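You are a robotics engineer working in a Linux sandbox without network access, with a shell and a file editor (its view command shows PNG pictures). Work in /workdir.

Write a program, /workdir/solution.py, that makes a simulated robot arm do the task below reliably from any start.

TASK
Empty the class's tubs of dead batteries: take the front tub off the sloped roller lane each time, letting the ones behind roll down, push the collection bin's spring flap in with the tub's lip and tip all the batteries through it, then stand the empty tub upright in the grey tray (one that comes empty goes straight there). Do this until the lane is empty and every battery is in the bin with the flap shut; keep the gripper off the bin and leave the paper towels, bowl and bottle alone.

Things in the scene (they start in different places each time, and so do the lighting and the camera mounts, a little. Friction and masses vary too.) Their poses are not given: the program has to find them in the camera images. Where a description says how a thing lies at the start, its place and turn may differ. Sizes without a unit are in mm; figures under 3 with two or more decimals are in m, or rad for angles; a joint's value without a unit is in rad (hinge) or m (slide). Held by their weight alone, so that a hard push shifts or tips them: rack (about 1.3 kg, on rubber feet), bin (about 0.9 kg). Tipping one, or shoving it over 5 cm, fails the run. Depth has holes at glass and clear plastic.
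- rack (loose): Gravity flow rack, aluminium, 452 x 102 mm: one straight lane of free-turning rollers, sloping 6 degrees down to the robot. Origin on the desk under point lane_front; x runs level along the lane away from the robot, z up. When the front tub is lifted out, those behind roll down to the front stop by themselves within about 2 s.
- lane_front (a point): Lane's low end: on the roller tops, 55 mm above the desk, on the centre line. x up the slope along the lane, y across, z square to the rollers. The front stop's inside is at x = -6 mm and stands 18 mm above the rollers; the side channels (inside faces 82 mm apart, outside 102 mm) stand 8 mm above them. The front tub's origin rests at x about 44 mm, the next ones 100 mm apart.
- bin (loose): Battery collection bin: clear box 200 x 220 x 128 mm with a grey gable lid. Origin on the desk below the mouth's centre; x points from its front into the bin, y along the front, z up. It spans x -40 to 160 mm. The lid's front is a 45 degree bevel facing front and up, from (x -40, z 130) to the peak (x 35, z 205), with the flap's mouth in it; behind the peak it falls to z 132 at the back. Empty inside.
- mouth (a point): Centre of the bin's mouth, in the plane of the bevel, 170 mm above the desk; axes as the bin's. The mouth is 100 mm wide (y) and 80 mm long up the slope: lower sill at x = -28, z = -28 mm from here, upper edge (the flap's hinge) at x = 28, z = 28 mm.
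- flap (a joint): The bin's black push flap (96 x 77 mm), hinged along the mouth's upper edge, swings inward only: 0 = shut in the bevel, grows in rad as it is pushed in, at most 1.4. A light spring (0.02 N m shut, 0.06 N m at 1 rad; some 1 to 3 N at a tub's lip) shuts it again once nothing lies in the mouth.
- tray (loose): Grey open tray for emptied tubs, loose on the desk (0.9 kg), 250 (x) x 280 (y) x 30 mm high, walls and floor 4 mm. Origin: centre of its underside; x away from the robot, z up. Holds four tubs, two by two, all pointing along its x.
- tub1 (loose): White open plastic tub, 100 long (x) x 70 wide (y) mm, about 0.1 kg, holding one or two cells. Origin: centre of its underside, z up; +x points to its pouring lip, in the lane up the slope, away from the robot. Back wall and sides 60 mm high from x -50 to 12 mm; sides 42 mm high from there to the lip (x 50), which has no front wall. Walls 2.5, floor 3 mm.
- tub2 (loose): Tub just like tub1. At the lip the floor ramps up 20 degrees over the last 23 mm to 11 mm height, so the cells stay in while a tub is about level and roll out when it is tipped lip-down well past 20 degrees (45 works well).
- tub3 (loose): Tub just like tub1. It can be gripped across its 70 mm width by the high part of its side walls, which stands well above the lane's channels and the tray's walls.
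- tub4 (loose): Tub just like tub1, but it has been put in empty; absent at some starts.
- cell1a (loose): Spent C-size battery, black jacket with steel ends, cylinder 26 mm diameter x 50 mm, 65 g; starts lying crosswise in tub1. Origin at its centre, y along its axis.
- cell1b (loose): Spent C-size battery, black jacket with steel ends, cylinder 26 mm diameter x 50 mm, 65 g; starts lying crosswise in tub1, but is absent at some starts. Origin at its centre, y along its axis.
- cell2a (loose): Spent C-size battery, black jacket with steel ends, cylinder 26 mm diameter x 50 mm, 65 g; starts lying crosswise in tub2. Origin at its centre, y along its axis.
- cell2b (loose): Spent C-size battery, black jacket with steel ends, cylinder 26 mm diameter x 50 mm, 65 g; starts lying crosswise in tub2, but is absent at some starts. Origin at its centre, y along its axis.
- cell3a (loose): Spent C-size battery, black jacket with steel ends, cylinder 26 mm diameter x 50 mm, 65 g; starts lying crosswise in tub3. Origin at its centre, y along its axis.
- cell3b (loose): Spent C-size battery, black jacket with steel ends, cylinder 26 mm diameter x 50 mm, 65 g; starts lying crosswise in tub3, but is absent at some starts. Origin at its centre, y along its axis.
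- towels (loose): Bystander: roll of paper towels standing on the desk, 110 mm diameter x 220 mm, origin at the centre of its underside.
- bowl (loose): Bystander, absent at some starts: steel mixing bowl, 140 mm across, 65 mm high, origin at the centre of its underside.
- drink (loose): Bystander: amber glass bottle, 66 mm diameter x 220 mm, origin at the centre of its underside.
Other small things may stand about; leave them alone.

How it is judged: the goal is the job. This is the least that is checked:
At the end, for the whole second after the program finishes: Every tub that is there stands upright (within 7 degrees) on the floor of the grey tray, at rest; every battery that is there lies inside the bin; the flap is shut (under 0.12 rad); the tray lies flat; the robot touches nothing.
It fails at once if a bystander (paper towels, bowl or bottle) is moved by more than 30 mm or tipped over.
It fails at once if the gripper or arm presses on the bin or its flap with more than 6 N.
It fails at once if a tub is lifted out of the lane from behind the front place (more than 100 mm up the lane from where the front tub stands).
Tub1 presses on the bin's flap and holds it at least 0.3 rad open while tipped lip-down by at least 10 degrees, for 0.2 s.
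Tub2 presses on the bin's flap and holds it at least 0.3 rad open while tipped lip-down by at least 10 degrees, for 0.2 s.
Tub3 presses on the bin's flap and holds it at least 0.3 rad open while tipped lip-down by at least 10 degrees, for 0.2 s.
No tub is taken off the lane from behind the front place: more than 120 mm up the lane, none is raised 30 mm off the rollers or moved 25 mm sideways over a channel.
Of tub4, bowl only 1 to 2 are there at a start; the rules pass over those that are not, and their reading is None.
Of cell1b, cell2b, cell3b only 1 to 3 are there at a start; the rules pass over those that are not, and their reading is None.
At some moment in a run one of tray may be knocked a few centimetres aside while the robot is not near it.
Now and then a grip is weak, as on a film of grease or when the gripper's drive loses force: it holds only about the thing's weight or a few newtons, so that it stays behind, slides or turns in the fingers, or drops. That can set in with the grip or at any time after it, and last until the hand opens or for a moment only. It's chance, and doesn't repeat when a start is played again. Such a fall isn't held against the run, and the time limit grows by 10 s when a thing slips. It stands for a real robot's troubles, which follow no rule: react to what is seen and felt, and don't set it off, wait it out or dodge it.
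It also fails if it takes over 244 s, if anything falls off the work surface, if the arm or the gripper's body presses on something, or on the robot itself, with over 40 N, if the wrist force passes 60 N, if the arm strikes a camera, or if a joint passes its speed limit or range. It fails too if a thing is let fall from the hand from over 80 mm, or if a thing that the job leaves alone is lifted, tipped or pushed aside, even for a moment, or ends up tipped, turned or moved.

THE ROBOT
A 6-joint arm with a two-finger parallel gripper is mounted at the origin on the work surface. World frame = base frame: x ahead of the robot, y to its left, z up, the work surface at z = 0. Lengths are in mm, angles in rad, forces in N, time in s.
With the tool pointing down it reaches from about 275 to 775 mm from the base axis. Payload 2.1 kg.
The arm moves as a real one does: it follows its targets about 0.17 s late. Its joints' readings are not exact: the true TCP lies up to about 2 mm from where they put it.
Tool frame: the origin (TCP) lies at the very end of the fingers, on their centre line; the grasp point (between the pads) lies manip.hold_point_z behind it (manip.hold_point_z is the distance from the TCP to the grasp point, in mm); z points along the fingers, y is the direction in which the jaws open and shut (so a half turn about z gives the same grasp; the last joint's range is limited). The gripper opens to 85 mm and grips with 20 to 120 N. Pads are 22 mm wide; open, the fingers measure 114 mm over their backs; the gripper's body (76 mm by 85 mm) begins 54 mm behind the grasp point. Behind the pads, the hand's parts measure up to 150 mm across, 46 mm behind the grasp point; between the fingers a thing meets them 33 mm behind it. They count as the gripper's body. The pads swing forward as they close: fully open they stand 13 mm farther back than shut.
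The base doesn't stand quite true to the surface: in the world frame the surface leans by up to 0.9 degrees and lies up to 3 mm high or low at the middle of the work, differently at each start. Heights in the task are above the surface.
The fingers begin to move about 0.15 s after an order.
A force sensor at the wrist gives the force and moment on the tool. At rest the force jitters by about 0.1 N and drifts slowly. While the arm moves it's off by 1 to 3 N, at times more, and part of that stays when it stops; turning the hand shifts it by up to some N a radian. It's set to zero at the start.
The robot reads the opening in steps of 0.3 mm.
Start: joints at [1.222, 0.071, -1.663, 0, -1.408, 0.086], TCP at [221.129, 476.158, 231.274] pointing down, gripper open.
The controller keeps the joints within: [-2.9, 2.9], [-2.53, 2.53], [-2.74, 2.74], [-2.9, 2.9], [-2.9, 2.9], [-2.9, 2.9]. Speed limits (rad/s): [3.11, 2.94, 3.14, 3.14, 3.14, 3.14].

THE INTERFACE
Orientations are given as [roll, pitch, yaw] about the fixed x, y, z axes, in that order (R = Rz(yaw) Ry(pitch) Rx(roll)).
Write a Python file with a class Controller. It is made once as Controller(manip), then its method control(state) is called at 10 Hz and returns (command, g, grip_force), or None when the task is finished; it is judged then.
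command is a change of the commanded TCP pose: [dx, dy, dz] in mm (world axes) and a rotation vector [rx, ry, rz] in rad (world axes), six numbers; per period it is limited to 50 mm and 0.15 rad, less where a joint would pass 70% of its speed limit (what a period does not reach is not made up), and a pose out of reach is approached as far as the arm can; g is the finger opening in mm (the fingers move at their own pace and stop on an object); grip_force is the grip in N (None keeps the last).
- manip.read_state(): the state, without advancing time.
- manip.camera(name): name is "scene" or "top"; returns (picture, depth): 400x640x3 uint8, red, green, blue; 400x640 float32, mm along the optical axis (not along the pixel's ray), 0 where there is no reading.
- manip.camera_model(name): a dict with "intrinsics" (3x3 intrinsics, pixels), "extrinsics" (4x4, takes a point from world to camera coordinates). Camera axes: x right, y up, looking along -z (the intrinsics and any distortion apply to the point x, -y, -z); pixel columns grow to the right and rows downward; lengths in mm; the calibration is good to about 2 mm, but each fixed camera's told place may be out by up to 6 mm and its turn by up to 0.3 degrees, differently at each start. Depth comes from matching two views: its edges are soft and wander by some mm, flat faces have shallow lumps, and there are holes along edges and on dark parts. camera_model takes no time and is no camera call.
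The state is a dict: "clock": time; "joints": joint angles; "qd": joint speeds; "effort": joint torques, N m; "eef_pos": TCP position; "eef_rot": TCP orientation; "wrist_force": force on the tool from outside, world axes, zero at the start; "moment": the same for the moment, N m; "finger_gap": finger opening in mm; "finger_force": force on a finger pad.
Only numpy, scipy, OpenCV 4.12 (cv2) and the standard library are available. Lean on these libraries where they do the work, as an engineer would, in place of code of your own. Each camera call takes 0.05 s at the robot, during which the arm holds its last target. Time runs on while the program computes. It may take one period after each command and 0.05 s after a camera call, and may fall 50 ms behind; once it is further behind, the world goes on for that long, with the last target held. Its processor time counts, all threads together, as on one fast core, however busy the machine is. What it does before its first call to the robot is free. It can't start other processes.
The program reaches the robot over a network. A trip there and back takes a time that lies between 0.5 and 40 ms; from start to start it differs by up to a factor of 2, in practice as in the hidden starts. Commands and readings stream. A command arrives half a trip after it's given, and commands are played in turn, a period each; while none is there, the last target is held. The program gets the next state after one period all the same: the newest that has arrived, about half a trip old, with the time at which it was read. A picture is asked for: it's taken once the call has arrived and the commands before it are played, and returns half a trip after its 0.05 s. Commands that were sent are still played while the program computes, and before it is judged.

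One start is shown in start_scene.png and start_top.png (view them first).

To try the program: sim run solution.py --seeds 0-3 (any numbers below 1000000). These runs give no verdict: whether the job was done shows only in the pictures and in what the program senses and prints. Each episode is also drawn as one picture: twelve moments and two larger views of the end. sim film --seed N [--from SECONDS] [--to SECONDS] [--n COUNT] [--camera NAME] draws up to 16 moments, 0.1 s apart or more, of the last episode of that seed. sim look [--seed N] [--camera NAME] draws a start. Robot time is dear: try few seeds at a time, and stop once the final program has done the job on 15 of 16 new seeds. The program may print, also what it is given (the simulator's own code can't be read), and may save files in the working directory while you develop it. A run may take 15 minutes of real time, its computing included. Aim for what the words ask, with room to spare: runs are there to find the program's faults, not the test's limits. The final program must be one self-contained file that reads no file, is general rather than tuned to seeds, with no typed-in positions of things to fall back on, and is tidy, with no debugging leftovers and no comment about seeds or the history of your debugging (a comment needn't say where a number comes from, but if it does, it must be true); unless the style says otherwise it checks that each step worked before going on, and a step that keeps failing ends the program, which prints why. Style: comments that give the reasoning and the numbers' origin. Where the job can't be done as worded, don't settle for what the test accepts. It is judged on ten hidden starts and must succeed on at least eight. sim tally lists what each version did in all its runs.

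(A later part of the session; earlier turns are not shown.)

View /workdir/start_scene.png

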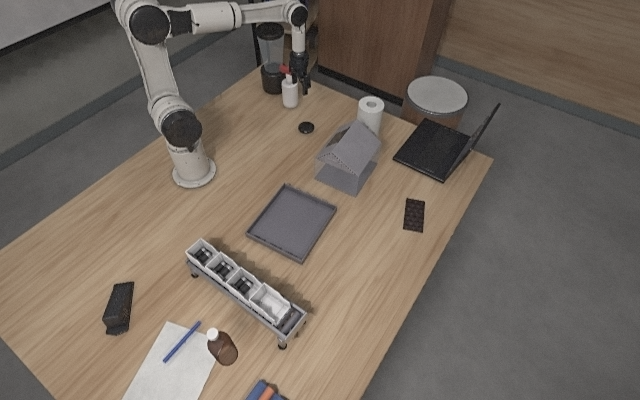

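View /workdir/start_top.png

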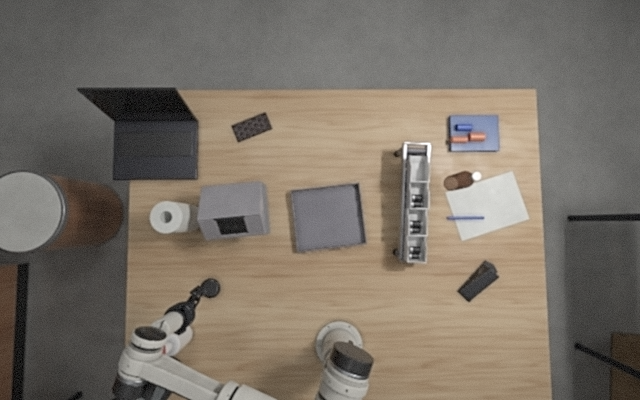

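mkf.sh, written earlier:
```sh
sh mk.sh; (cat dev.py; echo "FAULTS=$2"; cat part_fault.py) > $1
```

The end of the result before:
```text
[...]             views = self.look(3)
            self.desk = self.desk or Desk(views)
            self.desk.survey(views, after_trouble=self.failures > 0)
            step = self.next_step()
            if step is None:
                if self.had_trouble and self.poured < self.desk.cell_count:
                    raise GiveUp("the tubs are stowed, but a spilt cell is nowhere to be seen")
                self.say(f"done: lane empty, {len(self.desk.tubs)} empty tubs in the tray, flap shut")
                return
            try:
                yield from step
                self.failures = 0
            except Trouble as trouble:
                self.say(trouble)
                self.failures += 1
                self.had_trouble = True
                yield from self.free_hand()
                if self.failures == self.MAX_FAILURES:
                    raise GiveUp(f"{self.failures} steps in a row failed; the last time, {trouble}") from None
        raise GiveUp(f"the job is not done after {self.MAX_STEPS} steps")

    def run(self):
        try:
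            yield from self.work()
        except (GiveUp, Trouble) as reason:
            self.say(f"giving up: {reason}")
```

View /workdir/pics/part_3_112.png

View /workdir/pics/part_4_112.png

```bash
cd /workdir && sed -n 275,395p part_job.py; cat part_arm.py
```

```bash
cd /workdir && grep -n "def find_held_tub" -A60 part_see.py; cat part_fault.py mkf.sh part_dev.py
```

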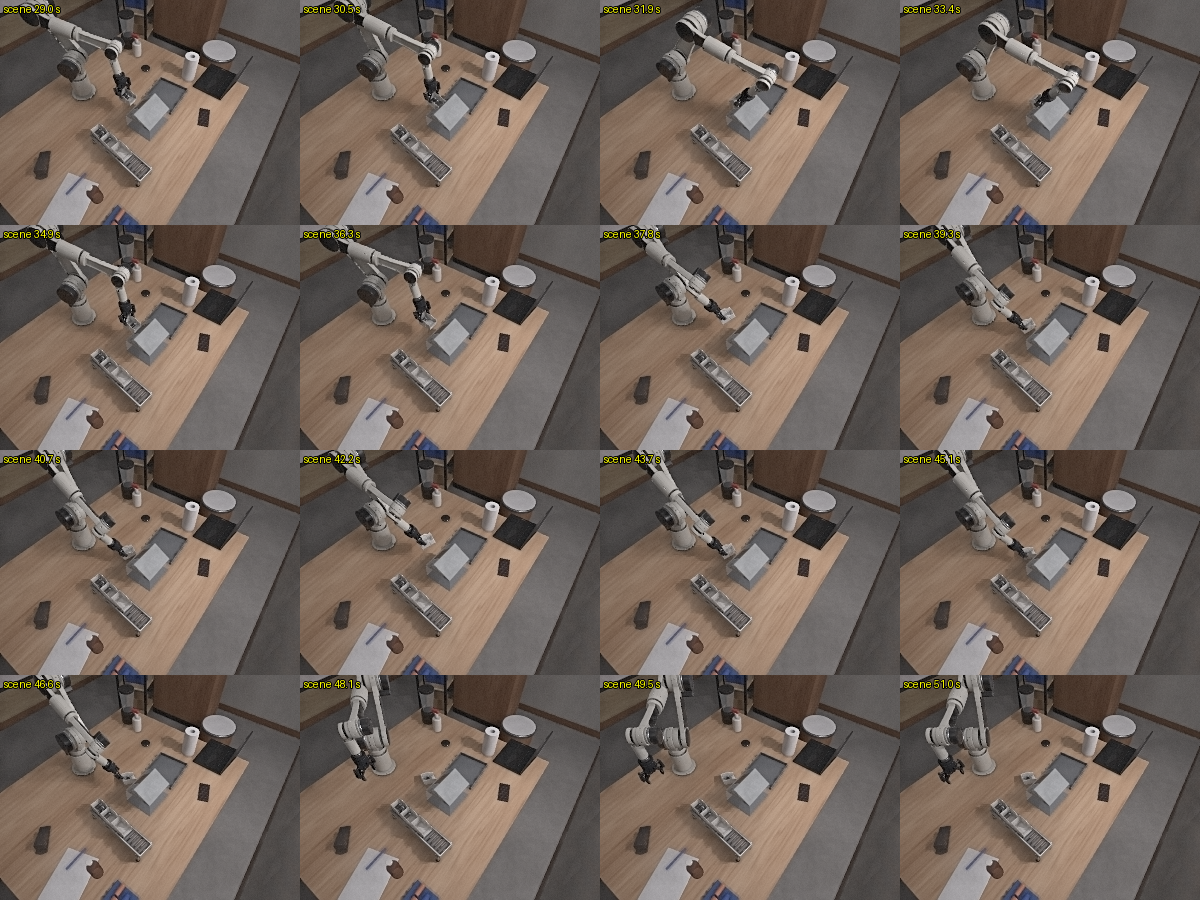

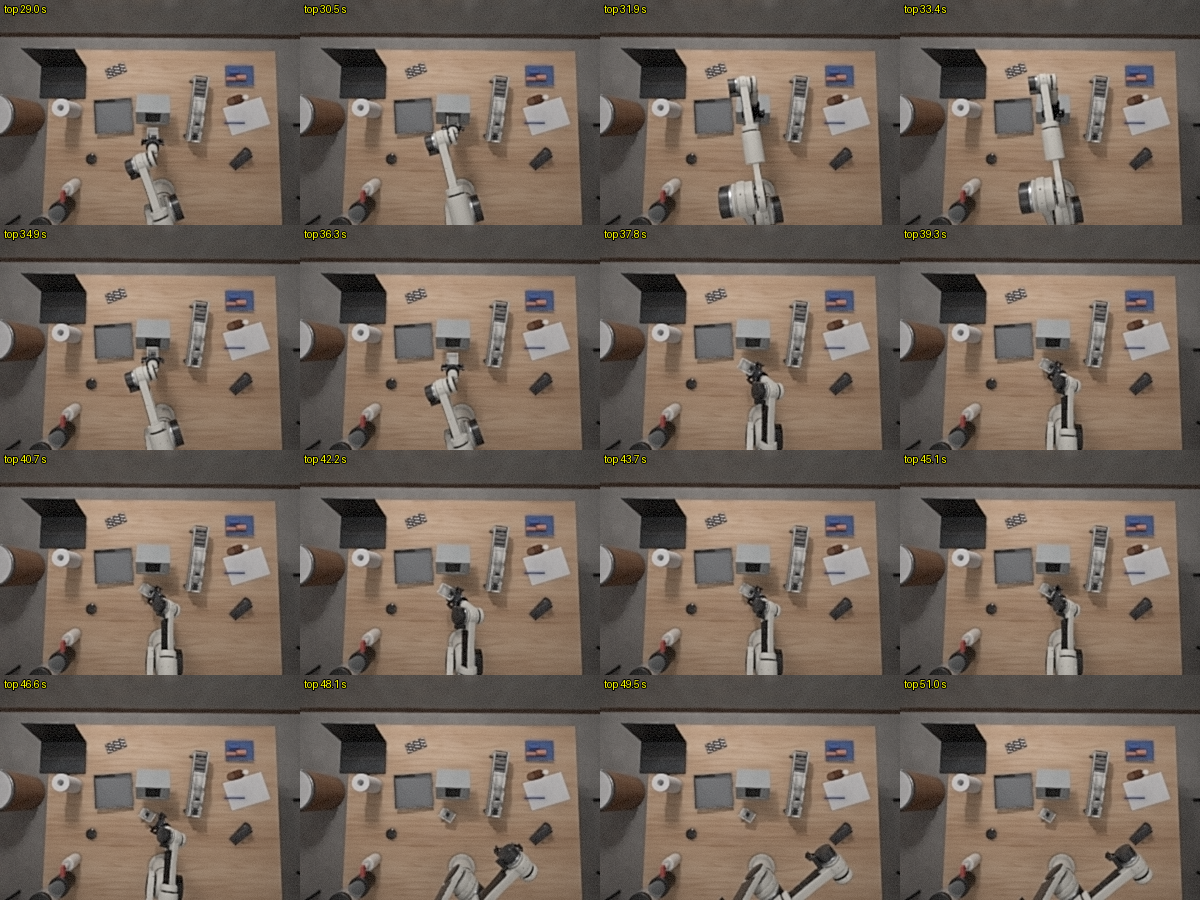

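```text
        return [(pose(x, 0, width / 2, roll=-90 * side) @ pose(z=18, pitch=lean * DEG) @ pose(z=-24) @ DOWN,
                 width, pose(roll=49 * side))
                for x, width in ((-38, TUB_HEIGHT), (-5, TUB_HEIGHT), (30, 42)) for lean in (0, -20, 20)]
    pitch = wrapped(np.arctan2(-up[0], up[2]) + 70 * DEG) - 70 * DEG     # upside down is -180
    grips = []
    for tilt in np.array([0, -20, 20, -35, 35]) * DEG:
        lean = pitch - tilt
        back = np.array([-np.sin(lean), 0, np.cos(lean)])
        # As deep as the palm allows, which a thing meets 33 mm behind the pads' centres.
        centre = np.array([-14.0, 0, 28])
        pads = centre + back * (((TUB_CORNERS - centre) @ back).max() - 21)
        release = np.clip(0, lean - 40 * DEG, lean + 40 * DEG)
        grips.append((abs(release) + 0.2 * abs(tilt),
                      (grip_at(pads[0], pads[2], lean), TUB_WIDTH, pose(pitch=release))))
    return [grip for _, grip in sorted(grips, key=lambda option: option[0])]


# ------------------------------------------------------------------- the job

class Controller:
    # Beside the base, where the arm hides nothing that matters from either camera.
    PARK = around_base(340, -58 * DEG, TRAVEL_HEIGHT) @ pose(yaw=58 * DEG) @ DOWN
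    MAX_FAILURES = 3          # in a row
    MAX_STEPS = 16            # four tubs need four

    def __init__(self, manip):
        self.manip = manip
        self.told = {name: Camera.told(manip.camera_model(name)) for name in CAMERAS}
        self.cameras = self.told
        self.arm = None
        self.desk = None
        self.grip = None          # the tool in the frame of the tub it holds
        self.over_home = False    # that tub is still right above where it stood
        self.pour_owed = False    # the tub in work came loaded and is yet to be tipped
        self.poured = 0           # cells tipped at the mouth so far
        self.repours = 0          # tubs fetched back from the tray
        self.failures = 0         # steps in a row that ran into trouble
        self.had_trouble = False
        self.script = self.run()

    def control(self, state):
        self.arm = self.arm or Arm(state)
        self.arm.state = state
        command = next(self.script, None)
        return None if command is None else (command, self.arm.opening, self.arm.grip_force)

    def say(self, text):
        print(f"{self.arm.state['clock']:6.1f} s  {text}")

    # ---- Looking ----

    def shoot(self, frames):
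        return {name: capture(self.manip, name, frames) for name in CAMERAS}

    def develop(self, shots):
        return {name: View(self.cameras[name], *shots[name]) for name in CAMERAS}

    def look(self, frames):
        return self.develop(self.shoot(frames))

    def adopt(self, *evidence):
        self.arm.desk, cameras = calibrate(self.told, *evidence)
        self.cameras = {name: camera.seen_from(self.arm.desk) for name, camera in cameras.items()}

    def calibrate_cameras(self):
        """Show both cameras the fingertips left and right of the middle, and touch the desk."""
        arm = self.arm
        shots = self.shoot(3)
        planes = {name: desk_points(view) for name, view in self.develop(shots).items()}
        self.adopt(planes)
        first = self.develop(shots)
        room = clearance_map(first["top"].raised | np.isnan(first["top"].heights) | ~first["top"].wood)

        def bare_behind(tool):
            point = apply(tool, (0, 0, -25))
            eyes = np.array([camera.position for camera in self.cameras.values()])
            behind = eyes + (point - eyes) * eyes[:, 2:] / (eyes[:, 2:] - point[2])
            return min(80, room[map_index(behind)].min())

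        arm.opening = 0.0
        yield from arm.move(at_height(arm.target, TRAVEL_HEIGHT))
        sightings = []
        for side in (1, -1):
            # Tilted sideways, the fingers show their full outline clear of the forearm.
            stations = [around_base(radius, side * b * DEG, 250) @ pose(yaw=-90 * DEG, pitch=-side * 55 * DEG)
                        @ DOWN for b in (30, 25, 35, 20, 40, 45, 15) for radius in (370, 340, 400, 310, 430)]
            # A straight way from left to right would pass too close to the base.
            detour = [around_base(360, 0, TRAVEL_HEIGHT) @ pose(yaw=-90 * DEG) @ DOWN] if side < 0 else []
            for _ in range(self.MAX_FAILURES):
                station = max(stations, key=bare_behind)
                yield from arm.move(*detour, station, speed=270, turn=0.8)
                detour = []
                pixels = {name: find_fingertip(view, arm.tool, first[name])
                          for name, view in self.look(2).items()}
                sightings += [(name, arm.state["eef_pos"], pixel)
                              for name, pixel in pixels.items() if pixel is not None]
                if all(pixel is not None for pixel in pixels.values()):
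                    break
                stations = [T for T in stations if np.linalg.norm(T[:3, 3] - station[:3, 3]) > 45]
        if {name for name, _, _ in sightings} != set(CAMERAS):
            raise GiveUp("a camera cannot make out the fingertips")

        spot = max((around_base(radius, b * DEG) for b in range(-35, 26, 5) for radius in (340, 320, 300)),
                   key=lambda T: min(75, room[map_index(T[:2, 3])])) @ DOWN
        yield from arm.move(at_height(spot, 230), at_height(spot, 35))
        yield from arm.move(at_height(spot, 11), speed=60)      # the cameras' heights err by up to 8 mm
        contact = yield from arm.feel_down(22)
        if contact is None:
            raise GiveUp("the desk is not where the cameras see it")
        self.adopt(planes, sightings, [(arm.desk @ contact)[:3, 3]])

    # ---- Moving about ----

    def travel(self, goal):
        """Move the empty hand up, across everything, and down to `goal`."""
        start, end = (at_height(T, max(T[2, 3], TRAVEL_HEIGHT)) for T in (self.arm.target, goal))
        corners = plan_route(start[:2, 3], end[:2, 3], np.zeros(MAP_XY.shape[:2], bool), 310) or []
        yield from self.arm.move(start, *along([(*xy, TRAVEL_HEIGHT) for xy in corners], start, end), goal,
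                                 speed=400)

    def carry(self, goal):


# ----------------------------------------------------------------------- arm

PERIOD = 0.1
FULLY_OPEN = 85.0
FIRM_GRIP, LIGHT_GRIP = 40.0, 20.0    # N; a full tub weighs 2.3
# Fitted to the arm's joint readings: the elbow is straight with the wrist 852 mm from the
# shoulder, and at its limit at about 235 mm.
SHOULDER = (0.0, 0.0, 291.0)
WRIST_LENGTH = 323.0          # from the TCP back to the wrist
REACH = (260.0, 820.0)
DOWN = pose(roll=np.pi)       # tool pointing down, jaws along y


class Arm:
    """Motions as generators of commands. Poses are in the desk's frame."""

    def __init__(self, state):
        self.state = state
        self.desk = np.eye(4)
        self.opening, self.grip_force = FULLY_OPEN, FIRM_GRIP
        self.load_width = None        # gap at which the fingers hold something
        self.commanded = self.measured_in_world()

    def measured_in_world(self):
        return pose(*self.state["eef_pos"], *self.state["eef_rot"][::-1])

    @property
    def tool(self):
        return inv(self.desk) @ self.measured_in_world()

    @property
    def target(self):
        return inv(self.desk) @ self.commanded

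    @property
    def gap(self):
        return self.state["finger_gap"]

    @property
    def force(self):
        return np.array(self.state["wrist_force"])

    def step(self, tool):
        new = self.desk @ tool
        change = np.r_[new[:3, 3] - self.commanded[:3, 3], turn_between(self.commanded, new)]
        self.commanded = new
        yield change

    def wait(self, seconds):
        for _ in range(round(seconds / PERIOD)):
            yield np.zeros(6)

    def settle(self):
        """Wait until the arm has caught up with its target."""
        for _ in range(8):
            yield np.zeros(6)
            if (np.linalg.norm(self.tool[:3, 3] - self.target[:3, 3]) < 1.0
                    and np.abs(self.state["qd"]).max() < 0.015):
                return
        # It never got there (a step was clipped), so count on from where it really is.
        self.commanded = self.measured_in_world()

    def move(self, *waypoints, speed=350.0, turn=1.0, limit=12.0, make_up=True):
        """Move through the waypoints; raises Trouble on a bump or if the load is lost.

        The default force limit stands well clear of a full tub's 2.3 N plus the sensor's
        3 N of error in motion. What a joint's speed limit clips is made up once, slowly.
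        """
        knots = np.array([self.target, *waypoints])
        turns = Rotation.from_matrix(knots[:, :3, :3])
        quaternions = turns.as_quat()
        for before, after in itertools.pairwise(quaternions):
            after *= np.sign(before @ after) or 1
        values = np.c_[knots[:, :3, 3], quaternions]
        durations = np.maximum(np.linalg.norm(np.diff(knots[:, :3, 3], axis=0), axis=1) / speed,
                               (turns[1:] * turns[:-1].inv()).magnitude() / turn)
        times = np.r_[0, np.cumsum(durations + 1e-6)]
        # Averaging the constant-speed path over time ramps the speed and rounds the corners,
        # so that the cells are not thrown about.
        kernel = np.array([1, 2, 3, 2, 1]) / 9 if speed > 120 else np.array([1, 2, 1]) / 4
        pad = (len(kernel) - 1) * PERIOD
        clock = np.arange(PERIOD - pad, times[-1] + pad + PERIOD, PERIOD)
        path = np.transpose([np.convolve(np.interp(clock, times, v), kernel, "valid") for v in values.T])
        limit = max(limit, np.linalg.norm(self.force) + 4)    # a move may start under load
        for value in path:
            tool = pose(*value[:3])
            tool[:3, :3] = Rotation.from_quat(value[3:]).as_matrix()
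            yield from self.step(tool)
            if np.linalg.norm(self.force) > limit:
                # The target is ahead of the lagging arm: pull it back, and give way by 3 mm.
                yield from self.step(pose(*3 * self.force / np.linalg.norm(self.force)) @ self.tool)
                yield from self.settle()
                raise Trouble("the hand bumped into something")
            self.check_load()
        yield from self.settle()
        self.check_load()
        miss = np.linalg.norm(self.tool[:3, 3] - knots[-1, :3, 3])
        if miss > 3 or np.linalg.norm(turn_between(self.tool, knots[-1])) > 2 * DEG:
            if not make_up:
                raise Trouble("the arm cannot reach the pose")
            yield from self.move(knots[-1], speed=speed / 2, turn=turn / 2, limit=limit, make_up=False)

    def check_load(self):
        if self.load_width and self.gap < self.load_width - 6:
            self.load_width = None
            raise Trouble("the load slipped out of the fingers")

    def feel_down(self, distance):
        """Creep down until something is felt; the tool's pose there, or None.

        Contact stiffens by some 15 N per mm of command and the arm reacts 0.3 s late, so
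        4 mm/s keeps the peak at about 20 N.
        """
        rest = self.force[2]
        for _ in range(round(distance / 0.4)):
            yield from self.step(pose(z=-0.4) @ self.target)
            if self.force[2] - rest > 2.0:
                contact = self.tool
                yield from self.step(pose(z=0.3) @ contact)
                return contact
        return None

    def fingers(self, opening):
        """Open or close, and wait until the fingers have stopped."""
        self.opening, self.load_width = opening, None
        yield from self.wait(0.3)
        for _ in range(15):
            before = self.gap
            yield np.zeros(6)
            if abs(self.gap - before) < 0.2:
                return

    def grasp(self, least, most):
        """Close on something that should be between `least` and `most` wide."""
        self.grip_force = FIRM_GRIP
        # Not fully shut: fingers that lose their load would swing forward on to it.
        yield from self.fingers(least - 10)
        if not least < self.gap < most:
            gap = self.gap
            yield from self.fingers(min(most + 10, FULLY_OPEN))
            raise Trouble(f"the fingers closed to {gap:.0f} mm")
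        self.load_width = self.gap


def lean_of(tool):
    """How far the hand leans back, towards -x of the frame it is given in."""
    return np.arctan2(tool[0, 2], -tool[2, 2])


def twist(tool):
    """The tool's turn about the vertical as the last joint has to make it."""
    return wrapped(yaw_of(tool) - bearing_of(tool))


def reachable(tool):
    """Whether the elbow and the last joint stay well within their ranges."""
    wrist = apply(tool, (0, 0, -WRIST_LENGTH))
    return (REACH[0] < np.linalg.norm(wrist - SHOULDER) < REACH[1] and np.hypot(*wrist[:2]) > 190
            and abs(twist(tool)) < 2.4)


def along(points, start, goal):
    """Tool poses at points that lead from start to goal, turning evenly on the way.

    The twist is interpolated, not the yaw, so that the last joint never goes round the back.
    """
    points = np.array([start[:3, 3], *points, goal[:3, 3]])
    lengths = np.linalg.norm(np.diff(points, axis=0), axis=1) + 1e-6
    ends = np.r_[0, np.cumsum(lengths)] / lengths.sum()
    tilts = Slerp([0, 1], Rotation.from_matrix([(pose(yaw=-yaw_of(T)) @ T)[:3, :3] for T in (start, goal)]))
    bearings = np.array([bearing_of(start), bearing_of(goal)])
    yaws = bearings + (twist(start), twist(goal))
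    poses = []
    for share in np.unique(np.clip(np.r_[ends[1:], 1 / 3, 2 / 3], 0, 1)):
        tool = pose(*(np.interp(share, ends, axis) for axis in points.T), yaw=np.interp(share, (0, 1), yaws))
        tool[:3, :3] = tool[:3, :3] @ tilts(share).as_matrix()
        poses.append(tool)
    return poses


def plan_route(start, goal, blocked, least_radius, extra_corners=()):
    """Corners (x, y) of the shortest way that keeps a tub off `blocked`, or None.

    It stays `least_radius` from the base, unless it starts or ends nearer.
    """
    room = clearance_map(blocked)
    ring = [around_base(least_radius + more, b * DEG)[:2, 3] for more in (5, 35) for b in range(-60, 61, 12)]
    nodes = np.array([start, goal, *extra_corners, *ring])
    # A tub's half diagonal is 61 mm; the rest is for the rounding of the corners.
    needed = min(80, *(room[map_index(end)] - MAP_STEP for end in (start, goal)))
    least_radius = min(least_radius, np.hypot(*start) - 1, np.hypot(*goal) - 1)
    shares = np.linspace(0, 1, 80)[:, None, None, None]
    lines = nodes[:, None] * (1 - shares) + nodes * shares
    free = (room[map_index(lines)] >= max(needed, 1)) & (np.linalg.norm(lines, axis=-1) >= least_radius)
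    lengths = (np.linalg.norm(nodes[:, None] - nodes, axis=-1) + 1) * free.all(0)
    distance, previous = shortest_path(lengths, indices=1, return_predecessors=True)
    if np.isinf(distance[0]):
        return None
    corners, node = [], previous[0]
    while node != 1:
        corners.append(nodes[node])
        node = previous[node]
    return corners


def hand_clearance(tool, opening, heights):
    """Least height of the hand's outer points above a height map."""
    # Pads are 22 mm wide and the fingers 14.5 mm thick; each part gets about 2 mm to spare.
    across = opening / 2 + np.arange(-2, 17, 3)
    fingers = box_points(np.linspace(-13, 13, 8), np.r_[across, -across],
                         (-13 * (opening / FULLY_OPEN) ** 2, -35))
    links = box_points((-22, 0, 22), np.linspace(-80, 80, 11), (-62, -100))
    body = box_points(np.linspace(-46, 46, 7), np.linspace(-50, 50, 7), (-73, -130, -200))
    points = apply(tool, np.vstack([fingers, links, body]))
    return (points[:, 2] - heights[map_index(points)]).min()
```

```text
652:def find_held_tub(views, expected, over_lane):
653-    """Where a held tub has slipped to, or None if it sits as expected.
654-
655-    This finds slides from about 15 mm and turns from about 20 degrees.
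656-    """
657-    sights = [(view, TubShape(view, apply(expected, TUB_CENTRE))) for view in views.values()]
658-    # It can turn about the pads and slide down. Over the lane its outline is lost against
659-    # the rack but its rim is clear, and a lengthwise search would latch on to the next tub.
660-    sights += [(view, TUB_RIM if over_lane else tub_outline(view, expected)) for view in views.values()]
661-    spans = {"z": (14, 4)} | ({"pitch": (18 * DEG, 6 * DEG)} if over_lane else
662-                              {"pitch": (42 * DEG, 6 * DEG), "x": (8, 4)})
663-    # Unslipped, it is still seen up to 3 mm off, which is what the calibration leaves.
664-    seated, seated_score = fit(sights, expected, x=(3, 3), y=(3, 3), z=(3, 3))
665-    aside = (inv(expected) @ seated)[1, 3]
666-    tub, score = fit(sights, expected @ pose(y=aside, z=-12), (-20, 0, 56), **spans)
667-    # A seated tub keeps 0.9 of the free fit's score by its outline, and 0.8 by its rim.
668-    return tub @ pose(y=-aside) if seated_score < (0.7 if over_lane else 0.85) * score else None

_C2=Controller
class Controller(_C2):
    """FAULTS: {index of lane pick: (phase, delay)}"""
    n=-1; at=None; until=0
    def arm_fault(s,phase):
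        f=FAULTS.get(s.n)
        if f and f[0]==phase: s.at=s.arm.state['clock']+f[1]; del FAULTS[s.n]
    def pick_up(s,tub,grip,width):
        if tub.where=='lane': s.n+=1
        f=FAULTS.get(s.n)
        if f and f[0]=='turn':
            del FAULTS[s.n]; yield from super().pick_up(tub,grip_at(-20,46+f[2],(8+f[1])*DEG),width); s.grip=grip; print('INJECT turn'); return
        g=s.arm.grasp
        def grasp(a,b):
            yield from g(a,b); s.arm_fault('lift')
        s.arm.grasp=grasp
        try: yield from super().pick_up(tub,grip,width)
        finally: del s.arm.grasp
    def carry(s,goal):
        f=FAULTS.get(s.n)
        if f and f[0]=='tumble' and s.pour_owed==f[5]:
            del FAULTS[s.n]
            T=resting(s.desk.clear_spots(s.arm.target)[0]@pose(yaw=f[1]*DEG,pitch=f[2]*DEG,roll=f[3]*DEG),f[4])@s.grip
            yield from super().carry(resting(pose(*T[:3,3]))@s.grip)
            yield from s.arm.move(T)
            yield from s.arm.fingers(85); s.grip=None; raise Trouble('INJECT tumble')
        s.arm_fault('carry' if s.pour_owed else 'empty'); yield from super().carry(goal)
        if s.pour_owed: s.arm_fault('bin')
    def control(s,st):
        r=super().control(st)
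        if r is None: return r
        if s.at is not None and st['clock']>=s.at: s.at=None; s.until=st['clock']+.45; print('INJECT',round(st['clock'],1),s.arm.tool[:3,3].round())
        return (r[0],76.,r[2]) if st['clock']<s.until else r
sh mk.sh; (cat dev.py; echo "FAULTS=$2"; cat part_fault.py) > $1


import pickle, os, time
_C=Controller
_ff=find_fingertip
def find_fingertip(view,tool,b):
    p=_ff(view,tool,b)
    if p is None: print('tip None')
    return p
f4=lambda T:np.r_[T[:3,3],yaw_of(T)/DEG,np.degrees(np.arccos(min(1,T[2,2])))].round().astype(int).tolist()
_D=Desk
class Desk(_D):
    def survey(s,views,after_trouble):
        super().survey(views,after_trouble)
        print('   survey',s.in_lane,s.front and s.front.where,'tray',f4(s.tray)[:4],[(t.where,t.cells,f4(inv(s.tray)@t.pose if t.where=='tray' else t.pose)) for t in s.tubs],[f4(c.pose) for c in s.cells],'FLAP' if s.flap_open else '')
_fit=fit;_fh=find_held_tub;_rate=rate;RAT=[]
def find_held_tub(views,expected,over_lane):
    global fit
    sc=[]
    def fit(sights,*a,**k):
        r=_fit(sights,*a,**k);sc.append(r[1]);return r
    t=_fh(views,expected,over_lane);fit=_fit;RAT.append(round(float(sc[0]/sc[1]),2))
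    if t is not None: print('   held',RAT[-1],f4(inv(expected)@t))
    return t
class Controller(_C):
    def __init__(s,m):
        super().__init__(m); s.k=0; s.log=[]
        for i in range(999):
            s.dir='/workdir/rec/%d'%i
            try: os.mkdir(s.dir); break
            except FileExistsError: pass
        print(s.dir)
    def shoot(s,frames):
        sh=super().shoot(frames)
        pickle.dump(dict(t=s.arm.state['clock'],tool=s.arm.measured_in_world(),gap=s.arm.gap,sh={n:(c.astype(np.uint8),(d*10).astype(np.uint16)) for n,(c,d) in sh.items()}),open('%s/%03d.pkl'%(s.dir,s.k),'wb')); s.k+=1
        return sh
    def adopt(s,*e):
        super().adopt(*e)
        pickle.dump((s.arm.desk,{n:(c.K,c.placement,c.depth_scale) for n,c in s.cameras.items()}),open(s.dir+'/cams.pk','wb'))
    def control(s,st):
        s.log.append(st); r=super().control(st)
        if r is None: print('ratios',RAT,'q3min',round(min(l['joints'][2] for l in s.log),2))
        if r is None or len(s.log)%20==0: pickle.dump(s.log,open(s.dir+'/log.pk','wb')) if r is None or len(s.log)%100==0 else 0
        return r
```

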